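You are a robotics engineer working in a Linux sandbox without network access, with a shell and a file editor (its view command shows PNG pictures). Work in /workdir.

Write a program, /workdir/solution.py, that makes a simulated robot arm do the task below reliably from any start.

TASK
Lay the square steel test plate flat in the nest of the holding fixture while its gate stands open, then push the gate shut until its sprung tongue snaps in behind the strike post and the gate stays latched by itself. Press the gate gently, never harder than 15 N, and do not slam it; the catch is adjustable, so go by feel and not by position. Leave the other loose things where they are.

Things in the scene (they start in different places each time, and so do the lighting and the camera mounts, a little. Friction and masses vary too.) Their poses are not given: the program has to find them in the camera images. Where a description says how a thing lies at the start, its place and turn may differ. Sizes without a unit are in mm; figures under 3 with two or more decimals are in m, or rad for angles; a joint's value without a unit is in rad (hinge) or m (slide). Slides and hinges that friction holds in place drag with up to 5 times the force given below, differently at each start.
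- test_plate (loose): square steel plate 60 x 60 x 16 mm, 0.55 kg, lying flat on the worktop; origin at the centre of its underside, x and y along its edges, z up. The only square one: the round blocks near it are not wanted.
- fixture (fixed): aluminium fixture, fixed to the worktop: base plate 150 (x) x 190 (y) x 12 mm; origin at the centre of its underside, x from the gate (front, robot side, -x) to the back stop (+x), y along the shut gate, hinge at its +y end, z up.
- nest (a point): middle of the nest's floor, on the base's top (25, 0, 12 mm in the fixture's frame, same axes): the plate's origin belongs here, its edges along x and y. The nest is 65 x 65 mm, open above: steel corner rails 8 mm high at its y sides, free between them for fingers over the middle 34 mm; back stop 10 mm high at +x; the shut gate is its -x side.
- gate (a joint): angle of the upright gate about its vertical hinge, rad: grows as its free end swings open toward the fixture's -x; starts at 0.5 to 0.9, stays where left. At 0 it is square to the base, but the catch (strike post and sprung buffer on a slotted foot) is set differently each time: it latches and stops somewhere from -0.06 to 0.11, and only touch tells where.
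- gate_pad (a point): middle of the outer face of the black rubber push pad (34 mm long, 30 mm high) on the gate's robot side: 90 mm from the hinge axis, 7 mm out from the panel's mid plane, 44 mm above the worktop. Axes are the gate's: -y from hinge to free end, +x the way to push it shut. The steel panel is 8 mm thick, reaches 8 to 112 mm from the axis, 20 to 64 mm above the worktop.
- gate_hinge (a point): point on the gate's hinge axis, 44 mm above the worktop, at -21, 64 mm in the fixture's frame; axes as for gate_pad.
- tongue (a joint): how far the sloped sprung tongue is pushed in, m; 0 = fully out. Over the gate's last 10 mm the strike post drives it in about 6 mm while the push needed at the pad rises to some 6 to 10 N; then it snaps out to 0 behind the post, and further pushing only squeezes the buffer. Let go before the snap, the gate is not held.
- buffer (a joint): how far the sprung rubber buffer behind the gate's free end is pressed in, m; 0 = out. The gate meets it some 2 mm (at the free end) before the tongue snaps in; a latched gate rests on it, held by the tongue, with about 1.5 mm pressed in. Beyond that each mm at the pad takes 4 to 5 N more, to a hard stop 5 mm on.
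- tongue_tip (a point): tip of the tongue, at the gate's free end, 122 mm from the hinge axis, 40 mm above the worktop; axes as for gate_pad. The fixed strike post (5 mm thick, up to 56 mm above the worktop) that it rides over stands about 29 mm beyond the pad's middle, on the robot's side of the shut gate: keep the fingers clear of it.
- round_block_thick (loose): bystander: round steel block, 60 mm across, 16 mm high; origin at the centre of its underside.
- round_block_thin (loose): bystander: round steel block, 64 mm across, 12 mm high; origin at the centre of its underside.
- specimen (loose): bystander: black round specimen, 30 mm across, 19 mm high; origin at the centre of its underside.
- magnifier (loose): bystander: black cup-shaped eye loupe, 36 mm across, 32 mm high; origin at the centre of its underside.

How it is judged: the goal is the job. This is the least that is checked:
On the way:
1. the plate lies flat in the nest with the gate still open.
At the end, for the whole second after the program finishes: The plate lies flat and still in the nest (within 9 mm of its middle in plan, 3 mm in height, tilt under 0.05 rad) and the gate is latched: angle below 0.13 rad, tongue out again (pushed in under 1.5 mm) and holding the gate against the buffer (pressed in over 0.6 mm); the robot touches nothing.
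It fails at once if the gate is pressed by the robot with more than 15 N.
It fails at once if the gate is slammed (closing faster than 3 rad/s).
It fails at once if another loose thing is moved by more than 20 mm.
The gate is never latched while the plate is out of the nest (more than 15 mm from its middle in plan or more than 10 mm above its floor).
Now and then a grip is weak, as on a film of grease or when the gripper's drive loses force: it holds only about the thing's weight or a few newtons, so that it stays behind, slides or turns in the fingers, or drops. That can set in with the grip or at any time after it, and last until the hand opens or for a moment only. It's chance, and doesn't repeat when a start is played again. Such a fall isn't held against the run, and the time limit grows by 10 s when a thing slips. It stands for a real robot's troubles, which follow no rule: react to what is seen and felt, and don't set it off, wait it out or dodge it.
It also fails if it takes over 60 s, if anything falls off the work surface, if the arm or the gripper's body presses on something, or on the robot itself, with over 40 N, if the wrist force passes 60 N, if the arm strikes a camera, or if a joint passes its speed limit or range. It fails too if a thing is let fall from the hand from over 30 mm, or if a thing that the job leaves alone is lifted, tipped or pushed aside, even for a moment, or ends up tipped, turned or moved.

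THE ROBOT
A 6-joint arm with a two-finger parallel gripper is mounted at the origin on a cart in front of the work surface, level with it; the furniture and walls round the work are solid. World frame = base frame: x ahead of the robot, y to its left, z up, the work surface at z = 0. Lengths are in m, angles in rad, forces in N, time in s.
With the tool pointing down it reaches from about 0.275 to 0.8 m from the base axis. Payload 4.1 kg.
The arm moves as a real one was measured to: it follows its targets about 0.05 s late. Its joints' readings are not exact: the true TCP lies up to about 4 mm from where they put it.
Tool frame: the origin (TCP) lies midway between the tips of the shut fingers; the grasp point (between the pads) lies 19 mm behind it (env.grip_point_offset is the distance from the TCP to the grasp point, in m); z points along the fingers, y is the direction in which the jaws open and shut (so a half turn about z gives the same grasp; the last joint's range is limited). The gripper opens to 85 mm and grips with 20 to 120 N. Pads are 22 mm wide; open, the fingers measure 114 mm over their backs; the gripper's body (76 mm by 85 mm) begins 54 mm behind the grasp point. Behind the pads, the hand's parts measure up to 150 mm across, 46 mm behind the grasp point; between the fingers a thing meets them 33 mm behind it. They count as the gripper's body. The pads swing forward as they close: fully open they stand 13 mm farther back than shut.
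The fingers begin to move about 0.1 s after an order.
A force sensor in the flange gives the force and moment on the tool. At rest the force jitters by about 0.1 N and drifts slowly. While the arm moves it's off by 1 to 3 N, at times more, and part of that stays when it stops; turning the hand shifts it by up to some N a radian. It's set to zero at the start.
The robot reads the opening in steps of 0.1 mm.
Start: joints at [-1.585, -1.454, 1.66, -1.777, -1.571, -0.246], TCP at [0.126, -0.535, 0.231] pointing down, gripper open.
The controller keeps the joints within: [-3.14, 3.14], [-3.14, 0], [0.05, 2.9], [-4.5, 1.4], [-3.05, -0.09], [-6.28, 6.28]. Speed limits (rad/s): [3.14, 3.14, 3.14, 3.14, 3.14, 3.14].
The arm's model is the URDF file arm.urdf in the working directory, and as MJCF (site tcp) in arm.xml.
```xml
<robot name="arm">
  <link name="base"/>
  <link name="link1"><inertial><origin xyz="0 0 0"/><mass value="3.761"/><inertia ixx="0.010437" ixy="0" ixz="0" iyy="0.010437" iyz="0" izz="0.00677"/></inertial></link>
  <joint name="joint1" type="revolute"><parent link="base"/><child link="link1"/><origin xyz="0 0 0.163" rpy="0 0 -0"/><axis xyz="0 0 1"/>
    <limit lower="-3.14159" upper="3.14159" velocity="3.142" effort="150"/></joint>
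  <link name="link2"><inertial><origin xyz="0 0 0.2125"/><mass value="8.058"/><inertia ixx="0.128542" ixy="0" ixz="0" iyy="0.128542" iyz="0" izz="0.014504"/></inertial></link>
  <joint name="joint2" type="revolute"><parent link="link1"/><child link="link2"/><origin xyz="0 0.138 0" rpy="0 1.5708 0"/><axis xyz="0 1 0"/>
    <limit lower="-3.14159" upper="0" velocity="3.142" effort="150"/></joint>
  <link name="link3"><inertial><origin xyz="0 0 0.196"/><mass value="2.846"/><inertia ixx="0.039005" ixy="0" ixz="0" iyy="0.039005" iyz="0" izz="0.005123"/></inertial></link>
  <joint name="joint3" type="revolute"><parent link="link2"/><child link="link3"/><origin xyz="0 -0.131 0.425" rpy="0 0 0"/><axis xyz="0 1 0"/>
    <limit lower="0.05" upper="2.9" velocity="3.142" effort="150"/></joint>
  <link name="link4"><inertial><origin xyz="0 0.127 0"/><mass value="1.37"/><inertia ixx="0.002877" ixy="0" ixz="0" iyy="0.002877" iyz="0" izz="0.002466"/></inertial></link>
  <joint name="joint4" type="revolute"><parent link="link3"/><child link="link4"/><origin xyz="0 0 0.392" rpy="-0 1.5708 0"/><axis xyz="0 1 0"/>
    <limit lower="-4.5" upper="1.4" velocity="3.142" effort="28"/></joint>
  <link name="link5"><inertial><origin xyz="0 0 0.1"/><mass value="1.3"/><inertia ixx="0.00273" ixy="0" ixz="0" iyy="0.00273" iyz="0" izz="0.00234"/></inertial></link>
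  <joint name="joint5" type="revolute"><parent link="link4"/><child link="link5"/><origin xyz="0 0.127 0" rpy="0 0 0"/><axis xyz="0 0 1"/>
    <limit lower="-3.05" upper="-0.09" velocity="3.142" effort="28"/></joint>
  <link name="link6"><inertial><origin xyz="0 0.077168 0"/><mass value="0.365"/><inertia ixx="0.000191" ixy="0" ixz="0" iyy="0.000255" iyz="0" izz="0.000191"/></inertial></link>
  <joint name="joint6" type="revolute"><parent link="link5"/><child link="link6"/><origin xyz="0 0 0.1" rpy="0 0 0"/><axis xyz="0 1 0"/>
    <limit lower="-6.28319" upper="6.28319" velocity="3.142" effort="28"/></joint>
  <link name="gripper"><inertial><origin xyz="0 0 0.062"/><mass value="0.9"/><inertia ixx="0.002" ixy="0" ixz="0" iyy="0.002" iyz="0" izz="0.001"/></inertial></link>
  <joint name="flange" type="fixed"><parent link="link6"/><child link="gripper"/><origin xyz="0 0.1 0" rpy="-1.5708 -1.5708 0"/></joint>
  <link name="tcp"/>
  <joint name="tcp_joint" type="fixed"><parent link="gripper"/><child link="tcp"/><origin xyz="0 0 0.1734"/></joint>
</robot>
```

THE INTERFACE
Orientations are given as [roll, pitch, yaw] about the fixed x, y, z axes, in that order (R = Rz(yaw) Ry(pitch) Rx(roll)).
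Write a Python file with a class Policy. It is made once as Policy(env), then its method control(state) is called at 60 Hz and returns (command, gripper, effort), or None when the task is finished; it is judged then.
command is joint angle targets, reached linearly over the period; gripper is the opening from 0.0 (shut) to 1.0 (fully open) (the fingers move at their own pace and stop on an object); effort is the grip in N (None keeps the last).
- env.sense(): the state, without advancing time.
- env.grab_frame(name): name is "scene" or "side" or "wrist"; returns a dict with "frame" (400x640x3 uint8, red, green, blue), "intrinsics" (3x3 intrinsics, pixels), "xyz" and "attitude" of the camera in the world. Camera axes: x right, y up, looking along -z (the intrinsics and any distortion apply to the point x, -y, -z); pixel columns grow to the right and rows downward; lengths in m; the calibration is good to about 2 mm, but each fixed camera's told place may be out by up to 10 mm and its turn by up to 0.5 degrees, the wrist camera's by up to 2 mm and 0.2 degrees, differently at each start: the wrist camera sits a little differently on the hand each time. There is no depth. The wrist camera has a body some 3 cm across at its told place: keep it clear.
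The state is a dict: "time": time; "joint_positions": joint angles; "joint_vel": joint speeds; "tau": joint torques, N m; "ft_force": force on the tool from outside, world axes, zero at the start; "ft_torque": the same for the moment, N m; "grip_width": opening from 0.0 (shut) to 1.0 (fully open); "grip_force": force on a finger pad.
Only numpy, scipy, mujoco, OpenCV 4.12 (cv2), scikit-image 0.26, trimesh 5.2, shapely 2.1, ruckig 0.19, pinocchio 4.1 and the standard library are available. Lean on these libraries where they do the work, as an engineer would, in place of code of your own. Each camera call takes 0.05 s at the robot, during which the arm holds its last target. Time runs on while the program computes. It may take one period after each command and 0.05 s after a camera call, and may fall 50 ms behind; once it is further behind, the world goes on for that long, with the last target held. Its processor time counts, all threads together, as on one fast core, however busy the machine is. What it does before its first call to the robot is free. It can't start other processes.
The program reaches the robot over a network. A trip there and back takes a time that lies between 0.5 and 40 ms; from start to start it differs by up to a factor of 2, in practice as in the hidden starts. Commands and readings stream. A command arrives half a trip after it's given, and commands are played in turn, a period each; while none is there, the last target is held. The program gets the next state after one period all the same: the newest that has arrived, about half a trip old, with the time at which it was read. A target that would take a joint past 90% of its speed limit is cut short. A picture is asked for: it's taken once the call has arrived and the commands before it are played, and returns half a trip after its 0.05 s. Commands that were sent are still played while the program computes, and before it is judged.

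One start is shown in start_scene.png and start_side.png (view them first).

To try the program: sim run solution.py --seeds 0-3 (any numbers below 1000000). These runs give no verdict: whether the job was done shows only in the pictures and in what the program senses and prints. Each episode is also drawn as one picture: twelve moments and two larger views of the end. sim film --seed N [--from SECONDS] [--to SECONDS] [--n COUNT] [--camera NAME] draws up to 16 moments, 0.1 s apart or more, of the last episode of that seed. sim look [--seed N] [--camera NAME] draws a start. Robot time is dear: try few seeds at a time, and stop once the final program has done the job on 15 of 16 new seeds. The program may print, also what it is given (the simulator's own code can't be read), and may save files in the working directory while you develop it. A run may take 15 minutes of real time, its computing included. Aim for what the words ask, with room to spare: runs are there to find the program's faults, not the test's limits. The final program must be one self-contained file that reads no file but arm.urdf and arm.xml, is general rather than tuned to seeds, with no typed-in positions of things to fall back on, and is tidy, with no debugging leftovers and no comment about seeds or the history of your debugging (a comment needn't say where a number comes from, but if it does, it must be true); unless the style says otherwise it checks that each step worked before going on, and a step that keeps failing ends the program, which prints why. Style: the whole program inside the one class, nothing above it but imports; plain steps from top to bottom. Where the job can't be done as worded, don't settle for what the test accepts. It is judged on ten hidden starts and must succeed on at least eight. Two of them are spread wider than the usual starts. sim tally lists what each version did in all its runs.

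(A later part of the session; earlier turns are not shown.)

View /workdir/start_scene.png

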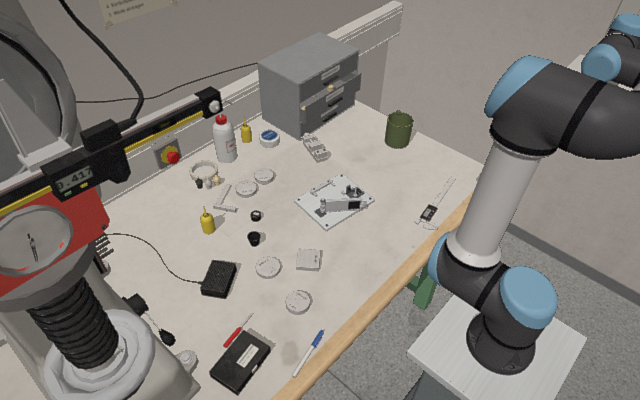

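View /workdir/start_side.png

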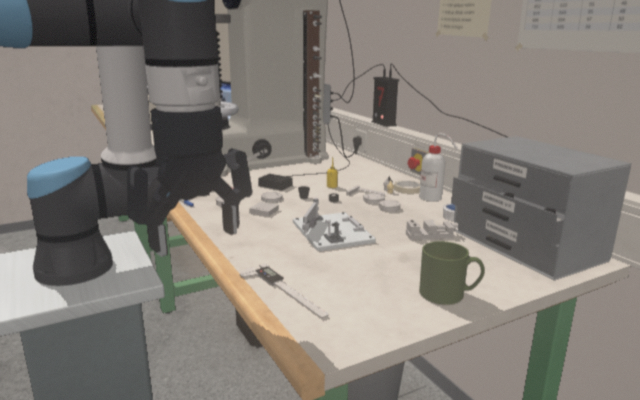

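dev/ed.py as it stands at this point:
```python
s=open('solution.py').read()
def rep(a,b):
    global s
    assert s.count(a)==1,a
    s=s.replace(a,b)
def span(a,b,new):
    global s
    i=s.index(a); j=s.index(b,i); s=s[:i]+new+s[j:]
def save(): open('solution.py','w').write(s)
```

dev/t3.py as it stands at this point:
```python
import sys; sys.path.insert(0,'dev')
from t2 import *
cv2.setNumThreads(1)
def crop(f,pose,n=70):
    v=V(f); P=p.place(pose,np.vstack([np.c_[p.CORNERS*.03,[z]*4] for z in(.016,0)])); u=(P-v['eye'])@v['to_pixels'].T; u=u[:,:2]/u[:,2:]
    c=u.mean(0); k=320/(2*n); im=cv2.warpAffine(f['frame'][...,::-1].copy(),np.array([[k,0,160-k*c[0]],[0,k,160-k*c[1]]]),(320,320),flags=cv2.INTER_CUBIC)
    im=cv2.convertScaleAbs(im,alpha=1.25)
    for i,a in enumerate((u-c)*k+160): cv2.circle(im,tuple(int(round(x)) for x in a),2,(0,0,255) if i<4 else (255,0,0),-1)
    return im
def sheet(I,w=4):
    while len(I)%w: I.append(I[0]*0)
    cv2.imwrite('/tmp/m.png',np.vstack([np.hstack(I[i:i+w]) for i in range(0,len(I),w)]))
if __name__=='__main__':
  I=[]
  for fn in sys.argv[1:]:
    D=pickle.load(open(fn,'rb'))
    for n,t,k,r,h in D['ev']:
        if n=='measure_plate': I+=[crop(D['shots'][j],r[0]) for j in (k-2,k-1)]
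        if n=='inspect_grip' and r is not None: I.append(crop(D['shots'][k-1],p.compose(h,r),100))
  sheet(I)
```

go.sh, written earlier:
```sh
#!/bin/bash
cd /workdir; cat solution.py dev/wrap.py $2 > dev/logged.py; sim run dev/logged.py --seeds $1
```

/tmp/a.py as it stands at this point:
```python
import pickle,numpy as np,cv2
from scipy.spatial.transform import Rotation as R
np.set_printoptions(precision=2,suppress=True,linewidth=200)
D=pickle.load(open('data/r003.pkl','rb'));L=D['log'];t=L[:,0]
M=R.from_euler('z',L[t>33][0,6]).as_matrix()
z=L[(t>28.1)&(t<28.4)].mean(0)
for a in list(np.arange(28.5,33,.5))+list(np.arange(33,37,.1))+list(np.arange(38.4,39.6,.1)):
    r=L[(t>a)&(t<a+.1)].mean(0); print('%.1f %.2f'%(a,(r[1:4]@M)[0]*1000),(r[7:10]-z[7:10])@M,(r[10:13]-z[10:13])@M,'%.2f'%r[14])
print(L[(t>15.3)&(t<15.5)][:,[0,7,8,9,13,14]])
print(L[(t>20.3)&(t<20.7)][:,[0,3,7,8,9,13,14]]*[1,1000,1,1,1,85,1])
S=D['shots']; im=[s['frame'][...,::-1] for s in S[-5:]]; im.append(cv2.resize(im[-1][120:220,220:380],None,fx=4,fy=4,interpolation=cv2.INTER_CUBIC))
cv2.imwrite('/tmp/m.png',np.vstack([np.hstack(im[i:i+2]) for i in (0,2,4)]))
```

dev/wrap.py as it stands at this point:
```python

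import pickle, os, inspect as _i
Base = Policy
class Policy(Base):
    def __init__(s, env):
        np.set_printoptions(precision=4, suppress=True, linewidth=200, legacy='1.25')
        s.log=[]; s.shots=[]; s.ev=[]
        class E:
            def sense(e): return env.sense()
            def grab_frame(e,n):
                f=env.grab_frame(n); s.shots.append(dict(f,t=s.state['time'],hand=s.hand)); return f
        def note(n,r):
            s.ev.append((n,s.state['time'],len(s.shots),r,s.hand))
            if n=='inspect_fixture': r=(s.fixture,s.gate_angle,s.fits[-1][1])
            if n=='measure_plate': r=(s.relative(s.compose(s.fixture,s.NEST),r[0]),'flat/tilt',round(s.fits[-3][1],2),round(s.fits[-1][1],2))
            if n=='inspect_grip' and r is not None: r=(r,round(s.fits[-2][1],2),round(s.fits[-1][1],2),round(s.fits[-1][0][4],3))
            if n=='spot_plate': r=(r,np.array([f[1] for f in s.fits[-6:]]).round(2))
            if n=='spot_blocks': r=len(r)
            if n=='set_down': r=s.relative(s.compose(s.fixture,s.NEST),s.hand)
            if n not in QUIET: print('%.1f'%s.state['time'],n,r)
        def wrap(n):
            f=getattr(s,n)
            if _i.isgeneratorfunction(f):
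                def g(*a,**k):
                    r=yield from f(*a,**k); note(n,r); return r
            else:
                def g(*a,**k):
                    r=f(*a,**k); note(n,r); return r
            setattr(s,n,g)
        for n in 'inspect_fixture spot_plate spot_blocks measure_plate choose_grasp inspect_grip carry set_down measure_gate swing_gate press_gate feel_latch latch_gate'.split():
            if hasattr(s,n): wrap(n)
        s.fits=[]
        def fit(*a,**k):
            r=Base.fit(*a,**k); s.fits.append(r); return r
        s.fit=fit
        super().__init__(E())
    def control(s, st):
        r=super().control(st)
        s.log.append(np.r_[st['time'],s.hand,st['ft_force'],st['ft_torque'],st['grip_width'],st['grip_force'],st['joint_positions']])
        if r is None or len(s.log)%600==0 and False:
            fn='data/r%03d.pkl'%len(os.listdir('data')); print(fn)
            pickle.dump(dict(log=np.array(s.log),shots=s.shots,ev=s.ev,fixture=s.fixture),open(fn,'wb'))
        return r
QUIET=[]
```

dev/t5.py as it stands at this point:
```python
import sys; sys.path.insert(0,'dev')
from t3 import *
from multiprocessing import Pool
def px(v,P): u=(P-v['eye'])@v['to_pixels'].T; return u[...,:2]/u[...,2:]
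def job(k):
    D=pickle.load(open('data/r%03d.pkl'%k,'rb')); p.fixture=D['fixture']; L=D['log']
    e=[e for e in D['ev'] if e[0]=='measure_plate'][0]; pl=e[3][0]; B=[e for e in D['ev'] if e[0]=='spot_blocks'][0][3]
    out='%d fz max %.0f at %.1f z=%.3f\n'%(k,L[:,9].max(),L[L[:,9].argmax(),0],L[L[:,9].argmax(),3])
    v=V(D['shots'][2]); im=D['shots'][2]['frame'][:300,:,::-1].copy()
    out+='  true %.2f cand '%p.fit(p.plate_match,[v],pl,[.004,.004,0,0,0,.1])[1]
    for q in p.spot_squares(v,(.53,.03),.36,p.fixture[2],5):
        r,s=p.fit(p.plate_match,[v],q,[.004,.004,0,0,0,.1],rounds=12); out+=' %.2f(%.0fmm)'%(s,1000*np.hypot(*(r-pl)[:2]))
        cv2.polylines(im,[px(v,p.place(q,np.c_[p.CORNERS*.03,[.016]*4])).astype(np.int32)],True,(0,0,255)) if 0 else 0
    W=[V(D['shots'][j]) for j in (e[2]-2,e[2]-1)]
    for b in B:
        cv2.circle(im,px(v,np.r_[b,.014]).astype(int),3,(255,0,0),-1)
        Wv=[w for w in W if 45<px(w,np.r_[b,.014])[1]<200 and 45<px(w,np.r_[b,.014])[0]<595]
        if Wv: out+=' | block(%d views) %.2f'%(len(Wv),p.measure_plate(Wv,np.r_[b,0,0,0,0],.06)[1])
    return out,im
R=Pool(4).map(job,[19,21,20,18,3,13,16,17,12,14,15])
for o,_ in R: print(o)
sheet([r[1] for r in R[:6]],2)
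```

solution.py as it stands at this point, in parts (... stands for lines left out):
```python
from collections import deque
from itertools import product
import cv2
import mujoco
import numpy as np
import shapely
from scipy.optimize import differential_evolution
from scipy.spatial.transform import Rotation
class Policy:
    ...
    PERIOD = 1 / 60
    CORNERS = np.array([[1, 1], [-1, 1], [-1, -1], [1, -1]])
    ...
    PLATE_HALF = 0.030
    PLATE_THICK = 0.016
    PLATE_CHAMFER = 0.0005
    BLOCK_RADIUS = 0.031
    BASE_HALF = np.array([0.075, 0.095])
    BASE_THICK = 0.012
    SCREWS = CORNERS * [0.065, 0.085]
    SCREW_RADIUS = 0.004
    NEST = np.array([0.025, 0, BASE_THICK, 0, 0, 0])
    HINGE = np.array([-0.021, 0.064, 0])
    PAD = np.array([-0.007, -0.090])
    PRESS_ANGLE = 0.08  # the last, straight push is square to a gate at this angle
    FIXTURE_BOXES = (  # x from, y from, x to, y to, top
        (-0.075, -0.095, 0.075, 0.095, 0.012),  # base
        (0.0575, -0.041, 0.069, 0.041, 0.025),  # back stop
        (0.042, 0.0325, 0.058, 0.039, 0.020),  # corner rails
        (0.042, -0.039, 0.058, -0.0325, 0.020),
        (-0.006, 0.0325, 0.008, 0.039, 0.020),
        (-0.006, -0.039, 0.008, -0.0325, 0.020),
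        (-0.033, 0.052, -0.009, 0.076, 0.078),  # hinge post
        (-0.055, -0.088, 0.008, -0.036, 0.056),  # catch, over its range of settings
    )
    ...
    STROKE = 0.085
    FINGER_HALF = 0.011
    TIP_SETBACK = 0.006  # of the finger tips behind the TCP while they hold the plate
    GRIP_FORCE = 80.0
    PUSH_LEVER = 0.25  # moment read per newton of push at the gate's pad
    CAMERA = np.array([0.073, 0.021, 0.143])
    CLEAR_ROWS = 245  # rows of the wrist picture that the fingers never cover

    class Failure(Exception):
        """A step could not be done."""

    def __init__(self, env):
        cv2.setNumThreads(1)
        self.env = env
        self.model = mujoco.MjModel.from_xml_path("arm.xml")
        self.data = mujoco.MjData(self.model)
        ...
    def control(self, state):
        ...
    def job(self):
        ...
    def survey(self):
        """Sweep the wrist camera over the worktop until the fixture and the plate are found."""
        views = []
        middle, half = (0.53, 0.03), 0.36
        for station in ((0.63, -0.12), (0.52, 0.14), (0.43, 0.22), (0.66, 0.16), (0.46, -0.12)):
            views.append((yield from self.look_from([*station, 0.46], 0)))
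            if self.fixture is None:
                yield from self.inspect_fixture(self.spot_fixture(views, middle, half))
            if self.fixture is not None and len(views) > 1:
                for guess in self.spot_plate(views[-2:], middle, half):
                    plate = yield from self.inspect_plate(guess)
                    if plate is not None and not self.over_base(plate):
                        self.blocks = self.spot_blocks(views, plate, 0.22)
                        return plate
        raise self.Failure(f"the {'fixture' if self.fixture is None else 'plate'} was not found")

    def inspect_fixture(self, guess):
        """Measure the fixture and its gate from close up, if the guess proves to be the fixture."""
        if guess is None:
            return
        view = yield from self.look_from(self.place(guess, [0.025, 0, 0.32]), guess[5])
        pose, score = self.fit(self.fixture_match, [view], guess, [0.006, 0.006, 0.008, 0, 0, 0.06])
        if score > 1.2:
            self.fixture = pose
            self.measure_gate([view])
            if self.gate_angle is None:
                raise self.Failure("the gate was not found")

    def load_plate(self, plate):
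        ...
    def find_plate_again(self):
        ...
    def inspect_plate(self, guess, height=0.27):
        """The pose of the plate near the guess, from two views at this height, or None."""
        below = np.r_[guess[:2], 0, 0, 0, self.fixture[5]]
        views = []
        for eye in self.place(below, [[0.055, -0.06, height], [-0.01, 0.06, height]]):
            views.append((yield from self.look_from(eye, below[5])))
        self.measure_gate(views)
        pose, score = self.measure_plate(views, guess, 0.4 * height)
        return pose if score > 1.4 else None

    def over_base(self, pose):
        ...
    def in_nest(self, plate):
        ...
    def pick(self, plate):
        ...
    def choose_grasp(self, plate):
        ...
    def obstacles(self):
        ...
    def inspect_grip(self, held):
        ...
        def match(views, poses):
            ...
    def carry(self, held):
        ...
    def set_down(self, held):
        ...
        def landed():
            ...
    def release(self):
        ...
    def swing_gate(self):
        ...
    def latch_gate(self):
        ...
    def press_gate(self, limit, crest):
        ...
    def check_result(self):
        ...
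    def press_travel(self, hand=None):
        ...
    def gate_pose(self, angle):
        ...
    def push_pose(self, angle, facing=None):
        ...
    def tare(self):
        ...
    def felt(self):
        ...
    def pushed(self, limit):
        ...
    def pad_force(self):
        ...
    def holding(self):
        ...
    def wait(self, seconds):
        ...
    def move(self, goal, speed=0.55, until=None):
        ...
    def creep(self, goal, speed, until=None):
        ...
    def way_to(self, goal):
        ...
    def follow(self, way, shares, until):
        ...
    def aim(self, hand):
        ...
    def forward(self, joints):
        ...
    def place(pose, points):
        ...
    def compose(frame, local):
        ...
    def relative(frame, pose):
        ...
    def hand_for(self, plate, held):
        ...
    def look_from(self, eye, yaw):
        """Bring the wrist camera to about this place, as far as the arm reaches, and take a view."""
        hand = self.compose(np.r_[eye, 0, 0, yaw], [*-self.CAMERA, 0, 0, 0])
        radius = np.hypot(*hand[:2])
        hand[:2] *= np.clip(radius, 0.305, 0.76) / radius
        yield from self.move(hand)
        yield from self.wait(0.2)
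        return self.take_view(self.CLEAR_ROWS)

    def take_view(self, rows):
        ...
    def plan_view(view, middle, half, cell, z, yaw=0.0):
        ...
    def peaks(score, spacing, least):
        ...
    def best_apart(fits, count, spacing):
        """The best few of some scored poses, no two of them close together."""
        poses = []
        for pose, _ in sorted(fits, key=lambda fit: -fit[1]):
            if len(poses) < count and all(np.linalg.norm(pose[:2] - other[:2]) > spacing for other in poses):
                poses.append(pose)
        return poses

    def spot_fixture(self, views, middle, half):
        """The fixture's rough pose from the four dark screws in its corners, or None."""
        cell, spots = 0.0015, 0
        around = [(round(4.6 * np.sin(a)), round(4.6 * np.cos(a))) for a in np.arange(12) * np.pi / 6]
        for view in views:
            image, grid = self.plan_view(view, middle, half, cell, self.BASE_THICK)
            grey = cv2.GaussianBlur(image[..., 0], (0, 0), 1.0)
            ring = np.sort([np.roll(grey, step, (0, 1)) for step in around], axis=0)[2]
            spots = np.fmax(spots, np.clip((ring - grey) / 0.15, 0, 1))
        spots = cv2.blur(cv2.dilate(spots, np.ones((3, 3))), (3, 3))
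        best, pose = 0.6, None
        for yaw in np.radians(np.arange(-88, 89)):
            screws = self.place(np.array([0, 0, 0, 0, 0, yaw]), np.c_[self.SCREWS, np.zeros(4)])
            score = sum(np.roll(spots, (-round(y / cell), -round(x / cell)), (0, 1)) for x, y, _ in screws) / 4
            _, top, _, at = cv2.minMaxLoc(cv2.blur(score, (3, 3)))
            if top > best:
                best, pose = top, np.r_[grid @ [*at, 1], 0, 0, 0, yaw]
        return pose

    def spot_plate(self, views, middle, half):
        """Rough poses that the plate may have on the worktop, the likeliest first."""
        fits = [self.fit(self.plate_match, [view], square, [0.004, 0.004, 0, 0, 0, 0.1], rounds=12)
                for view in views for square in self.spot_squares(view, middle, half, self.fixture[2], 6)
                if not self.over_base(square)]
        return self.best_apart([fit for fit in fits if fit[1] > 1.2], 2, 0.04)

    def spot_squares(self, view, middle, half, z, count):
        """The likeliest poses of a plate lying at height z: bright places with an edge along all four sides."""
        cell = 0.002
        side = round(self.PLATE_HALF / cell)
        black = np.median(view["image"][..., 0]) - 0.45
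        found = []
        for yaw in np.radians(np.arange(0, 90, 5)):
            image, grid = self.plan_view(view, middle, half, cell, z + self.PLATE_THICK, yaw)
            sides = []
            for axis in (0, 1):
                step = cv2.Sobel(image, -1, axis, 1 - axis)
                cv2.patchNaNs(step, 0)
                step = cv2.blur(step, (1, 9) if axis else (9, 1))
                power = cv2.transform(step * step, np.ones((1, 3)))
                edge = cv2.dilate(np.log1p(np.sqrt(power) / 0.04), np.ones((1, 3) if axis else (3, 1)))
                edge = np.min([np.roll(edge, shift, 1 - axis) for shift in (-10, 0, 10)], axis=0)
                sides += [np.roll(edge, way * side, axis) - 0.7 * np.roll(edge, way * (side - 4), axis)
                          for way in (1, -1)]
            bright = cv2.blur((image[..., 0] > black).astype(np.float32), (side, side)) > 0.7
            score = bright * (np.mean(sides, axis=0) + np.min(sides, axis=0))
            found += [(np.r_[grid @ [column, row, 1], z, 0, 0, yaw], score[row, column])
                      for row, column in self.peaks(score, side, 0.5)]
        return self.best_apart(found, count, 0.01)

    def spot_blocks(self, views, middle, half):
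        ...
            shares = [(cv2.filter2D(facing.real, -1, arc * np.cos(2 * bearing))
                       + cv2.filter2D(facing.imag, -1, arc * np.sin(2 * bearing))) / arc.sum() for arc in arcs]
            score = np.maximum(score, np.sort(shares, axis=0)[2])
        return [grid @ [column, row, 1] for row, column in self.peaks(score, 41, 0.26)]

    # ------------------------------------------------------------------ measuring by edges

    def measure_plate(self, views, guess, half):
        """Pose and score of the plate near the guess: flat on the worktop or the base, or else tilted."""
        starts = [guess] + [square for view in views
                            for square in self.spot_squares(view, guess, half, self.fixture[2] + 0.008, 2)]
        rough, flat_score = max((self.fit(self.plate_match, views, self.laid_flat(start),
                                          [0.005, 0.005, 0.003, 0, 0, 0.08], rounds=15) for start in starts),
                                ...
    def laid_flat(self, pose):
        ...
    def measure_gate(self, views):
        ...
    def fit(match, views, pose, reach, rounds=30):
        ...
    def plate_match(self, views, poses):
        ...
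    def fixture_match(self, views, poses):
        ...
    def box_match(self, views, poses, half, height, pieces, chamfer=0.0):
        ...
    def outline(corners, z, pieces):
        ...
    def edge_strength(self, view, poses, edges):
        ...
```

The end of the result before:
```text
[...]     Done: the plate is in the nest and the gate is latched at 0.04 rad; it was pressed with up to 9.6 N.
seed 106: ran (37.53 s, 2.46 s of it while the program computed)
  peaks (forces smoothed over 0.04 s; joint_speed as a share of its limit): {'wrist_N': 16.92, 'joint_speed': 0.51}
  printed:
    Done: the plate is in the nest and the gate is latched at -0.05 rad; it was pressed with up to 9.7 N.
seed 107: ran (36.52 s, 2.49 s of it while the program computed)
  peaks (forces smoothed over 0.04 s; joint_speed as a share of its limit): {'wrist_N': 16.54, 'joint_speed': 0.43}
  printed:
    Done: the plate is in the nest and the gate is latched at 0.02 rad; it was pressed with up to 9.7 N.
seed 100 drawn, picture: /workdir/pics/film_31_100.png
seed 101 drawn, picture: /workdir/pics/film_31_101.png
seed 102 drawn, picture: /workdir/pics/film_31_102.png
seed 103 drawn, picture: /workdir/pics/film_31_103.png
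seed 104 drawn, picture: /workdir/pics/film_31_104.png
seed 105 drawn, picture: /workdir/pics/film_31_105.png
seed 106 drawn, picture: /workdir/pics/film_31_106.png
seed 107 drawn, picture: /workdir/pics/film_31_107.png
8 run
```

```bash
cd /workdir; sim film --seed 100 --from 10.5 --to 18 --n 16 --camera wrist; sim film --seed 105 --from 10.5 --to 18 --n 16 --camera wrist; python - <<'E'
import pickle,numpy as np,glob
for fn in sorted(glob.glob('data/r0*.pkl'))[1:]:
    D=pickle.load(open(fn,'rb'));L=D['log'];t=L[:,0]
    ts=[e[1] for e in D['ev'] if e[0]=='swing_gate'][0]; tg=[e[1] for e in D['ev'] if e[0]=='choose_grasp'][0]
    a=L[(t>ts-6)&(t<ts)&(L[:,3]<.097)&(L[:,3]>.037)&(L[:,13]<.1),7:10]; b=L[(t>tg)&(t<tg+3)&(L[:,3]<.085)&(L[:,13]>.88),7:10]
    print(fn,'%.1f %.1f'%tuple(np.linalg.norm(x-x[6:14].mean(0),axis=1)[14:].max() for x in (a,b)))
E
```

View /workdir/pics/film_31_100.png

```text
picture: /workdir/pics/part_1_100.png
picture: /workdir/pics/part_2_105.png
data/r004.pkl 1.5 2.8
data/r005.pkl 2.0 3.0
data/r006.pkl 1.6 2.0
data/r007.pkl 1.7 2.4
data/r008.pkl 1.5 2.1
data/r009.pkl 1.6 2.8
data/r010.pkl 1.5 2.9
data/r011.pkl 1.7 2.2
data/r012.pkl 1.5 3.0
data/r013.pkl 2.0 2.7
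data/r014.pkl 1.7 1.9
data/r015.pkl 1.5 2.6
data/r016.pkl 1.5 2.6
data/r017.pkl 1.8 2.1
data/r018.pkl 1.8 3.3
data/r019.pkl 1.9 2.7
data/r020.pkl 2.4 2.5
data/r021.pkl 1.5 2.1
```

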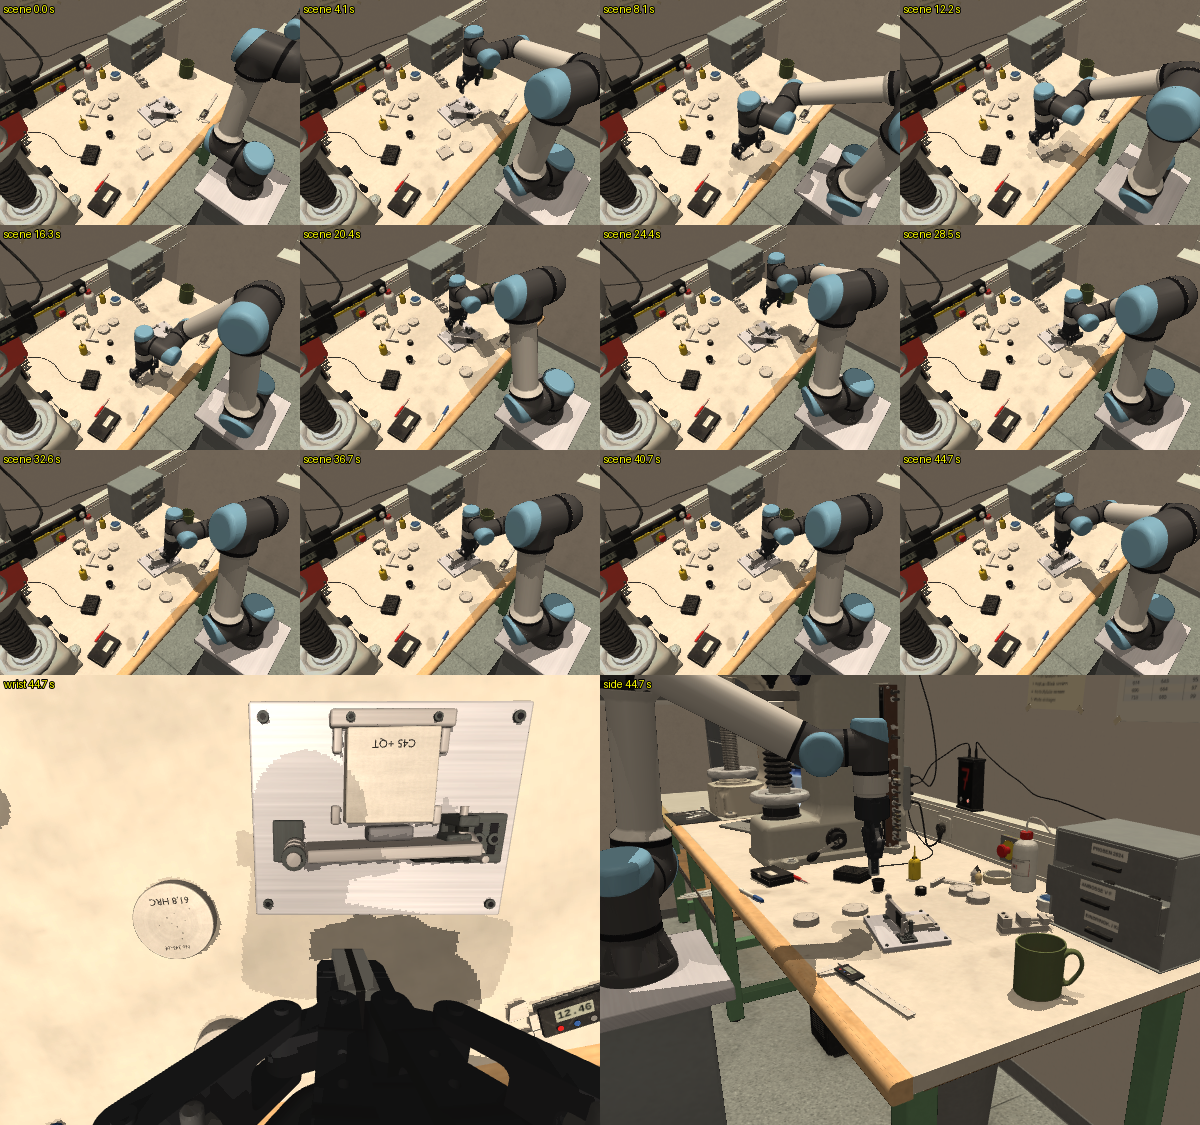

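View /workdir/pics/part_1_100.png

View /workdir/pics/part_2_105.png

```bash
cd /workdir; sim run solution.py --seeds 108-115
```

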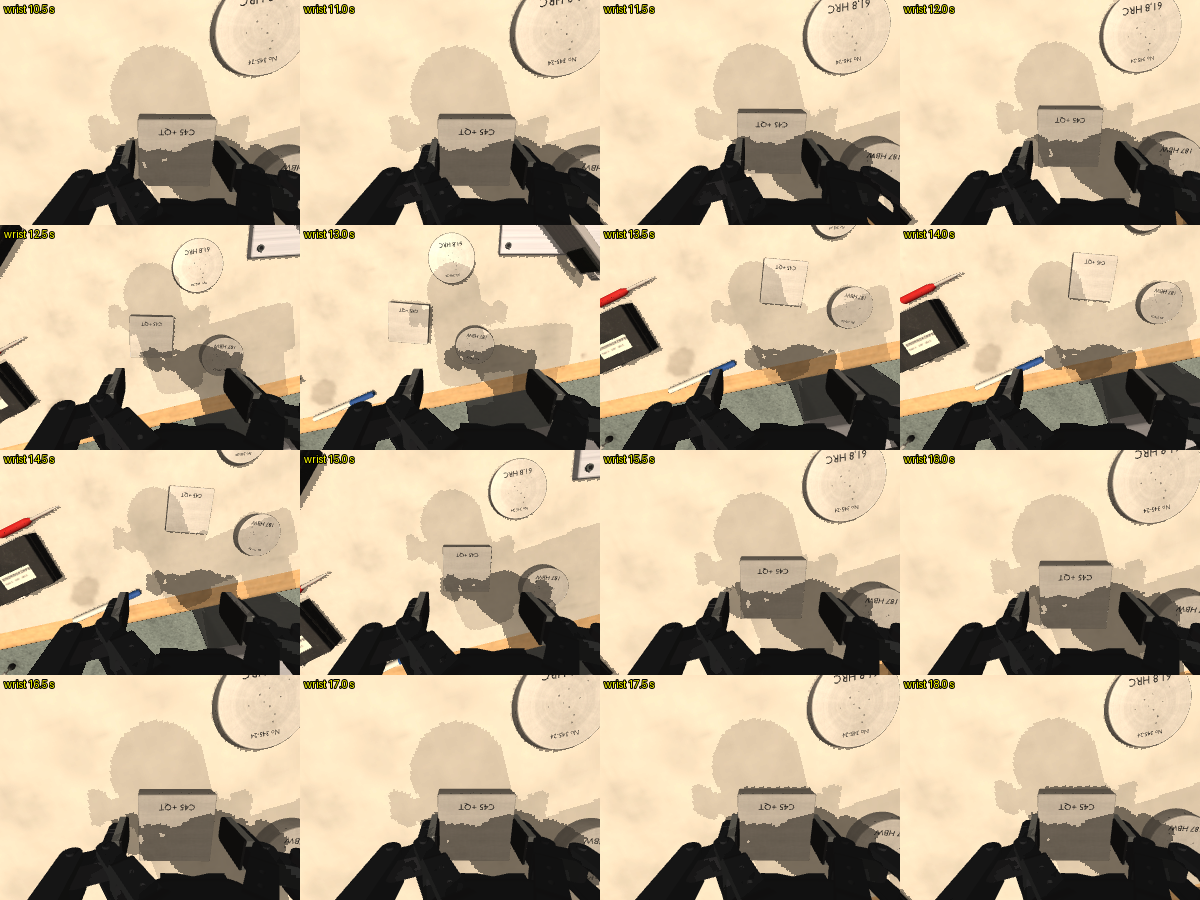

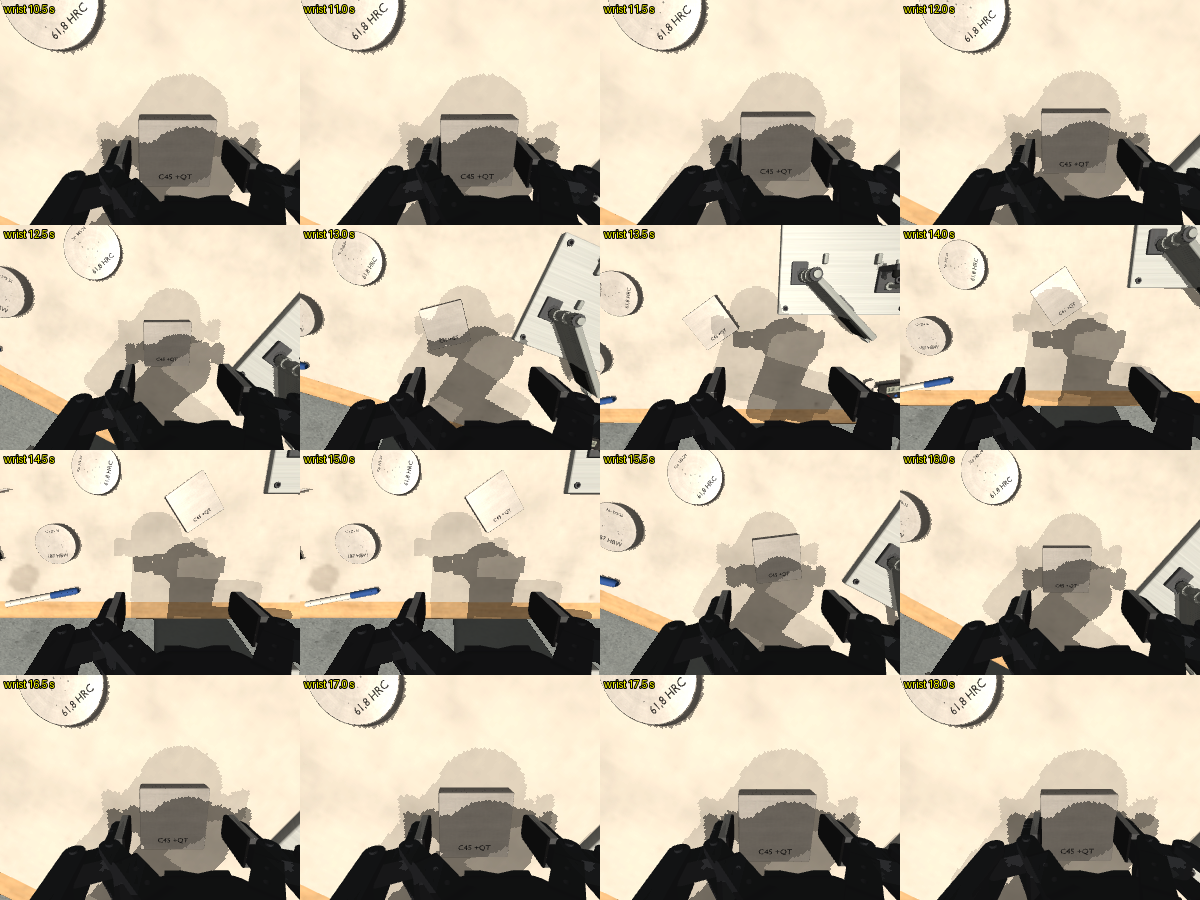

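```text
seed 108: ran (35.98 s, 2.52 s of it while the program computed)
  peaks (forces smoothed over 0.04 s; joint_speed as a share of its limit): {'wrist_N': 18.96, 'joint_speed': 0.52}
  printed:
    Done: the plate is in the nest and the gate is latched at 0.06 rad; it was pressed with up to 9.7 N.
seed 109: ran (36.93 s, 2.62 s of it while the program computed)
  peaks (forces smoothed over 0.04 s; joint_speed as a share of its limit): {'wrist_N': 14.34, 'joint_speed': 0.44}
  printed:
    Done: the plate is in the nest and the gate is latched at 0.01 rad; it was pressed with up to 9.7 N.
seed 110: ran (35.14 s, 2.39 s of it while the program computed)
  peaks (forces smoothed over 0.04 s; joint_speed as a share of its limit): {'wrist_N': 14.47, 'joint_speed': 0.5}
  printed:
    Done: the plate is in the nest and the gate is latched at 0.06 rad; it was pressed with up to 9.7 N.
seed 111: ran (38.5 s, 2.65 s of it while the program computed)
  peaks (forces smoothed over 0.04 s; joint_speed as a share of its limit): {'wrist_N': 19.91, 'joint_speed': 0.42}
  printed:
    Done: the plate is in the nest and the gate is latched at -0.01 rad; it was pressed with up to 9.6 N.
seed 112: ran (35.45 s, 2.41 s of it while the program computed)
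  peaks (forces smoothed over 0.04 s; joint_speed as a share of its limit): {'wrist_N': 16.52, 'joint_speed': 0.44}
  printed:
    Done: the plate is in the nest and the gate is latched at 0.09 rad; it was pressed with up to 9.8 N.
seed 113: ran (41.88 s, 2.81 s of it while the program computed)
  peaks (forces smoothed over 0.04 s; joint_speed as a share of its limit): {'wrist_N': 13.51, 'joint_speed': 0.46}
  printed:
    The plate was not seated in the nest: picking it up again.
    Done: the plate is in the nest and the gate is latched at 0.03 rad; it was pressed with up to 9.6 N.
seed 114: ran (22.7 s, 0.86 s of it while the program computed)
  peaks (forces smoothed over 0.04 s; joint_speed as a share of its limit): {'wrist_N': 2.17, 'joint_speed': 0.43}
  printed:
    Stopped: the fixture was not found
seed 115: ran (35.03 s, 2.5 s of it while the program computed)
  peaks (forces smoothed over 0.04 s; joint_speed as a share of its limit): {'wrist_N': 16.21, 'joint_speed': 0.42}
  printed:
    Done: the plate is in the nest and the gate is latched at 0.11 rad; it was pressed with up to 9.7 N.
seed 108 drawn, picture: /workdir/pics/film_39_108.png
seed 109 drawn, picture: /workdir/pics/film_39_109.png
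seed 110 drawn, picture: /workdir/pics/film_39_110.png
seed 111 drawn, picture: /workdir/pics/film_39_111.png
seed 112 drawn, picture: /workdir/pics/film_39_112.png
seed 113 drawn, picture: /workdir/pics/film_39_113.png
seed 114 drawn, picture: /workdir/pics/film_39_114.png
seed 115 drawn, picture: /workdir/pics/film_39_115.png
8 run
```

```bash
cd /workdir; cp solution.py dev/v1.py; sed -i 's/s.gate_angle,s.fits\[-1\]\[1\])/s.gate_angle,s.fits[-1:])/' dev/wrap.py; dev/go.sh 114; python -c "
import pickle,cv2,numpy as np,glob
D=pickle.load(open(sorted(glob.glob('data/r*'))[-1],'rb')); im=[s['frame'][...,::-1] for s in D['shots'][:4]]
cv2.imwrite('/tmp/m.png',np.vstack([np.hstack(im[:2]),np.hstack(im[2:])]))"
```

View /tmp/m.png

```text
seed 114: ran (22.82 s, 0.97 s of it while the program computed)
  peaks (forces smoothed over 0.04 s; joint_speed as a share of its limit): {'wrist_N': 2.17, 'joint_speed': 0.43}
  printed:
    2.8 inspect_fixture (None, None, [])
    6.7 inspect_fixture (None, None, [(array([ 0.4827, -0.2574, -0.0055,  0.    ,  0.    , -1.4761]), 0.8490356504917145)])
    12.0 inspect_fixture (None, None, [(array([ 0.4533, -0.276 , -0.0077,  0.    ,  0.    , -1.43  ]), 0.7945438325405121)])
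    17.2 inspect_fixture (None, None, [(array([ 0.4563, -0.2757,  0.007 ,  0.    ,  0.    , -1.347 ]), 0.729138545691967)])
    21.4 inspect_fixture (None, None, [(array([ 0.4537, -0.2748, -0.0065,  0.    ,  0.    , -1.4212]), 0.7653635367751122)])
    Stopped: the fixture was not found
    data/r022.pkl
seed 114 drawn, picture: /workdir/pics/film_40_114.png
1 run
```

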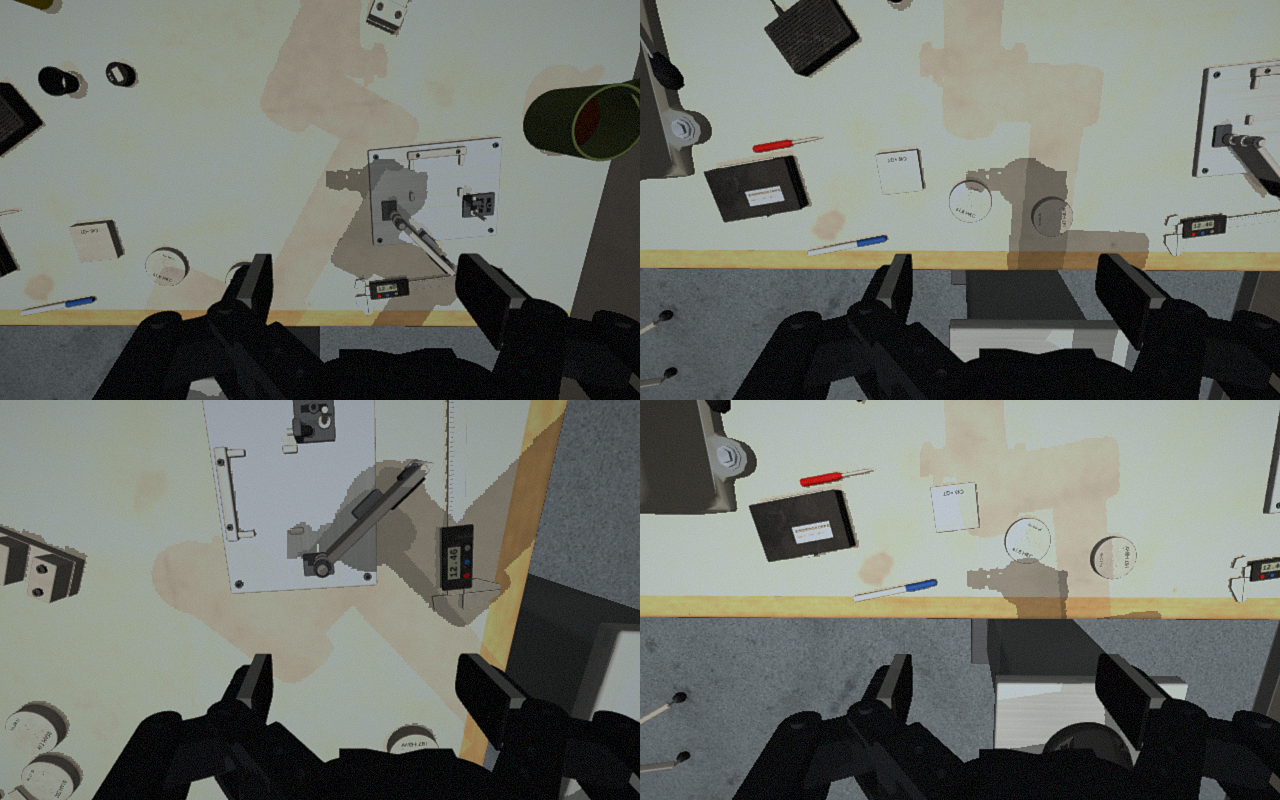

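```bash
cd /workdir; PYTHONPATH=dev python - <<'E'
from ed import *
span("        middle, half = (0.53","                    plate = yield from self.inspect_plate(guess)",'''        for station in self.SURVEY:
            views.append((yield from self.look_from(station, 0)))
            if self.fixture is None:
                yield from self.inspect_fixture(self.spot_fixture(views[-1]))
            if self.fixture is not None and len(views) > 1:
                guesses, searched = self.spot_plate(views[searched:]), len(views)
                for guess in guesses:
''')
rep('''found."""
        views = []
''','''found."""
        views, searched = [], 0
''')
rep('''
    class Failure''','''
    # Camera stations that together cover the worktop within reach, and how far round each is searched.
    SURVEY = ((0.62, -0.14, 0.52), (0.52, 0.14, 0.46), (0.43, 0.22, 0.46),
              (0.50, -0.22, 0.46), (0.73, -0.08, 0.46), (0.66, 0.16, 0.46))
    SURVEY_REACH = 0.38

    class Failure''')
rep('''            if self.gate_angle is None:
                raise''','''            if self.gate_angle is None:
                self.measure_gate([(yield from self.look_from(self.place(pose, [-0.04, 0.04, 0.28]), pose[5]))])
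            if self.gate_angle is None:
                raise''')
span("    def spot_fixture","    def spot_squares",'''    def spot_fixture(self, view):
        """The fixture's rough pose from the four dark screws in its corners, or None."""
        cell = 0.0015
        image, grid = self.plan_view(view, view["eye"], self.SURVEY_REACH, cell, self.BASE_THICK)
        grey = cv2.GaussianBlur(image[..., 0], (0, 0), 1.0)
        around = [(round(4.6 * np.sin(a)), round(4.6 * np.cos(a))) for a in np.arange(12) * np.pi / 6]
        ring = np.sort([np.roll(grey, step, (0, 1)) for step in around], axis=0)[2]
        spots = np.nan_to_num(np.clip((ring - grey) / 0.15, 0, 1))
        spots = cv2.GaussianBlur(cv2.dilate(spots, np.ones((3, 3))), (0, 0), 1.1)
        found = []
        for yaw in np.radians(np.arange(-88, 89)):
            screws = self.place(np.array([0, 0, 0, 0, 0, yaw]), np.c_[self.SCREWS, np.zeros(4)])
            score = sum(np.roll(spots, (-round(y / cell), -round(x / cell)), (0, 1)) for x, y, _ in screws) / 4
            _, top, _, at = cv2.minMaxLoc(score)
            found.append((np.r_[grid @ [*at, 1], 0, 0, 0, yaw], top))
        pose, score = max((self.fit(self.fixture_match, [view], guess, [0.003, 0.003, 0.005, 0, 0, 0.03], rounds=10)
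                           for guess in self.best_apart(found, 3, 0.01)), key=lambda fit: fit[1])
        return pose if score > 1.1 else None

    def spot_plate(self, views):
        """Rough poses that the plate may have on the worktop, the likeliest first."""
        fits = [self.fit(self.plate_match, [view], square, [0.004, 0.004, 0, 0, 0, 0.1], rounds=12)
                for view in views
                for square in self.spot_squares(view, view["eye"], self.SURVEY_REACH, self.fixture[2], 6)
                if not self.over_base(square)]
        return self.best_apart([fit for fit in fits if fit[1] > 1.2], 2, 0.04)

''')
rep("        if score > 1.2:\n            self.fixture","        if score > 1.4:\n            self.fixture")
save()
E
cat > dev/t6.py <<'E'
import sys,glob; sys.path.insert(0,'dev')
from t3 import *
from multiprocessing import Pool
def job(k):
    D=pickle.load(open('data/r%03d.pkl'%k,'rb')); S=[]
    def fit(*a,**k): r=Policy.fit(*a,**k); S.append(round(r[1],2)); return r
    p.fit=fit; W=[V(D['shots'][j]) for j in (0,2 if k!=22 else 1)]
    f=p.fixture=p.spot_fixture(W[0]); g=p.spot_fixture(W[1]); s=list(S)
    return f'{k} {f[[0,1,5]]} {s} {None if g is None else (g-f)[[0,1,5]]} {[q[:2] for q in p.spot_plate(W)]}'
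print('\n'.join(Pool(4).map(job,[3]+list(range(12,23)))))
E
OMP_NUM_THREADS=1 python dev/t6.py; awk 'length>120' solution.py
```

```text
3 [ 0.5932 -0.1696  0.2245] [1.9, 0.8, 0.66, 0.69, 0.87, 0.6] None [array([0.5175, 0.0117])]
12 [ 0.6143 -0.1148  0.0371] [2.07, 0.75, 0.69, 0.8, 0.7, 0.58] None [array([0.4888, 0.206 ])]
13 [ 0.6301 -0.0803 -0.1144] [2.19, 0.73, 0.67, 0.76, 0.59, 0.65] None [array([0.4076, 0.2541])]
14 [ 0.6142 -0.0735 -0.2085] [2.16, 0.99, 0.78, 0.69, 0.64, 0.69] None [array([0.5301, 0.1704]), array([0.3924, 0.4291])]
15 [ 0.5665 -0.0249 -0.2123] [2.12, 0.84, 0.73, 1.9, 0.61, 0.83] [ 0.0003 -0.0022  0.002 ] [array([0.4656, 0.2098])]
16 [ 0.6533 -0.0215 -0.1243] [2.18, 0.95, 0.7, 0.65, 0.97, 1.03] None [array([0.504 , 0.0652])]
17 [ 0.5456 -0.1452 -0.1634] [2.3, 0.78, 0.8, 2.28, 0.99, 0.82] [-0.0002 -0.0026 -0.    ] [array([0.6083, 0.0523]), array([0.3981, 0.4127])]
18 [ 0.5701 -0.0292 -0.2416] [2.02, 0.73, 0.77, 1.74, 0.68, 0.61] [ 0.0004 -0.0027  0.0037] [array([0.4717, 0.2524])]
19 [ 0.6219 -0.1763 -0.1784] [2.15, 0.97, 0.91, 0.78, 0.63, 0.72] None [array([0.4304, 0.2745])]
20 [ 0.5588 -0.2453  0.1762] [2.14, 0.9, 0.94, 0.68, 0.52, 0.44] None [array([0.3823, 0.1788])]
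21 [ 0.5771 -0.0591 -0.2318] [1.96, 0.85, 0.87, 1.67, 0.82, 0.7] [-0.0002 -0.0028  0.0001] [array([0.4111, 0.4343]), array([0.4255, 0.1835])]
22 [ 0.5028 -0.2905  0.0986] [1.98, 0.88, 0.81, 0.78, 0.8, 0.86] None [array([0.4254, 0.2292])]
```

```bash
cd /workdir; PYTHONPATH=dev python - <<'E'
from ed import *
rep("(side, side)) > 0.7","(2 * side - 4,) * 2) > 0.85")
rep("0.76) / radius\n","0.76) / radius\n        hand[1] = min(hand[1], 0.37)  # keep clear of the tall machine at the left end of the bench\n")
save()
E
OMP_NUM_THREADS=1 python dev/t6.py | cut -d']' -f1,3-; cat > /tmp/b.py <<'E'
import sys; sys.path.insert(0,'dev')
from t3 import *
for k in [3]+list(range(12,22)):
    D=pickle.load(open('data/r%03d.pkl'%k,'rb')); pl=[e for e in D['ev'] if e[0]=='measure_plate'][0][3][0]; o=[]
    for j in (2,3,4):
        v=V(D['shots'][j]); im,_=p.plan_view(v,pl,.026,.002,pl[2]+.016,pl[5]); o.append(np.nanpercentile(im[...,0],15)-np.median(v['image'][...,0]))
    v=V(D['shots'][2]); im,_=p.plan_view(v,(.605,.345),.02,.002,.016); print(k,np.round(o,2),'black',round(np.nanpercentile(im[...,0],50)-np.median(v['image'][...,0]),2))
E
python /tmp/b.py
```

```text
3 [ 0.5932 -0.1696  0.2245] None [array([0.5175, 0.0117])]
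12 [ 0.6143 -0.1148  0.0371] None [array([0.4888, 0.206 ])]
13 [ 0.6301 -0.0803 -0.1144] None [array([0.4076, 0.2541])]
14 [ 0.6142 -0.0735 -0.2085] None [array([0.5301, 0.1704])]
15 [ 0.5665 -0.0249 -0.2123] [ 0.0003 -0.0022  0.002 ] [array([0.4656, 0.2098])]
16 [ 0.6533 -0.0215 -0.1243] None [array([0.504 , 0.0652])]
17 [ 0.5456 -0.1452 -0.1634] [-0.0002 -0.0026 -0.    ] [array([0.6083, 0.0523])]
18 [ 0.5701 -0.0292 -0.2416] [ 0.0004 -0.0027  0.0037] [array([0.4717, 0.2524])]
19 [ 0.6219 -0.1763 -0.1784] None [array([0.4304, 0.2745])]
20 [ 0.5588 -0.2453  0.1762] None [array([0.3823, 0.1788])]
21 [ 0.5771 -0.0591 -0.2318] [-0.0002 -0.0028  0.0001] [array([0.4255, 0.1835])]
22 [ 0.5028 -0.2905  0.0986] None [array([0.4254, 0.2292])]
3 [-0.02 -0.24 -0.01] black -0.51
12 [ 0.06 -0.34  0.  ] black -0.61
13 [-0.23 -0.24  0.02] black -0.62
14 [-0.01  0.01 -0.04] black -0.58
15 [ 0.02 -0.03 -0.02] black -0.62
16 [-0.09 -0.24  0.02] black -0.55
17 [ 0.02 -0.25  0.02] black -0.64
18 [-0.04 -0.05 -0.04] black -0.62
19 [-0.25 -0.26  0.04] black -0.59
20 [ 0.02 -0.29 -0.2 ] black -0.48
21 [-0.18 -0.22  0.03] black -0.49
```

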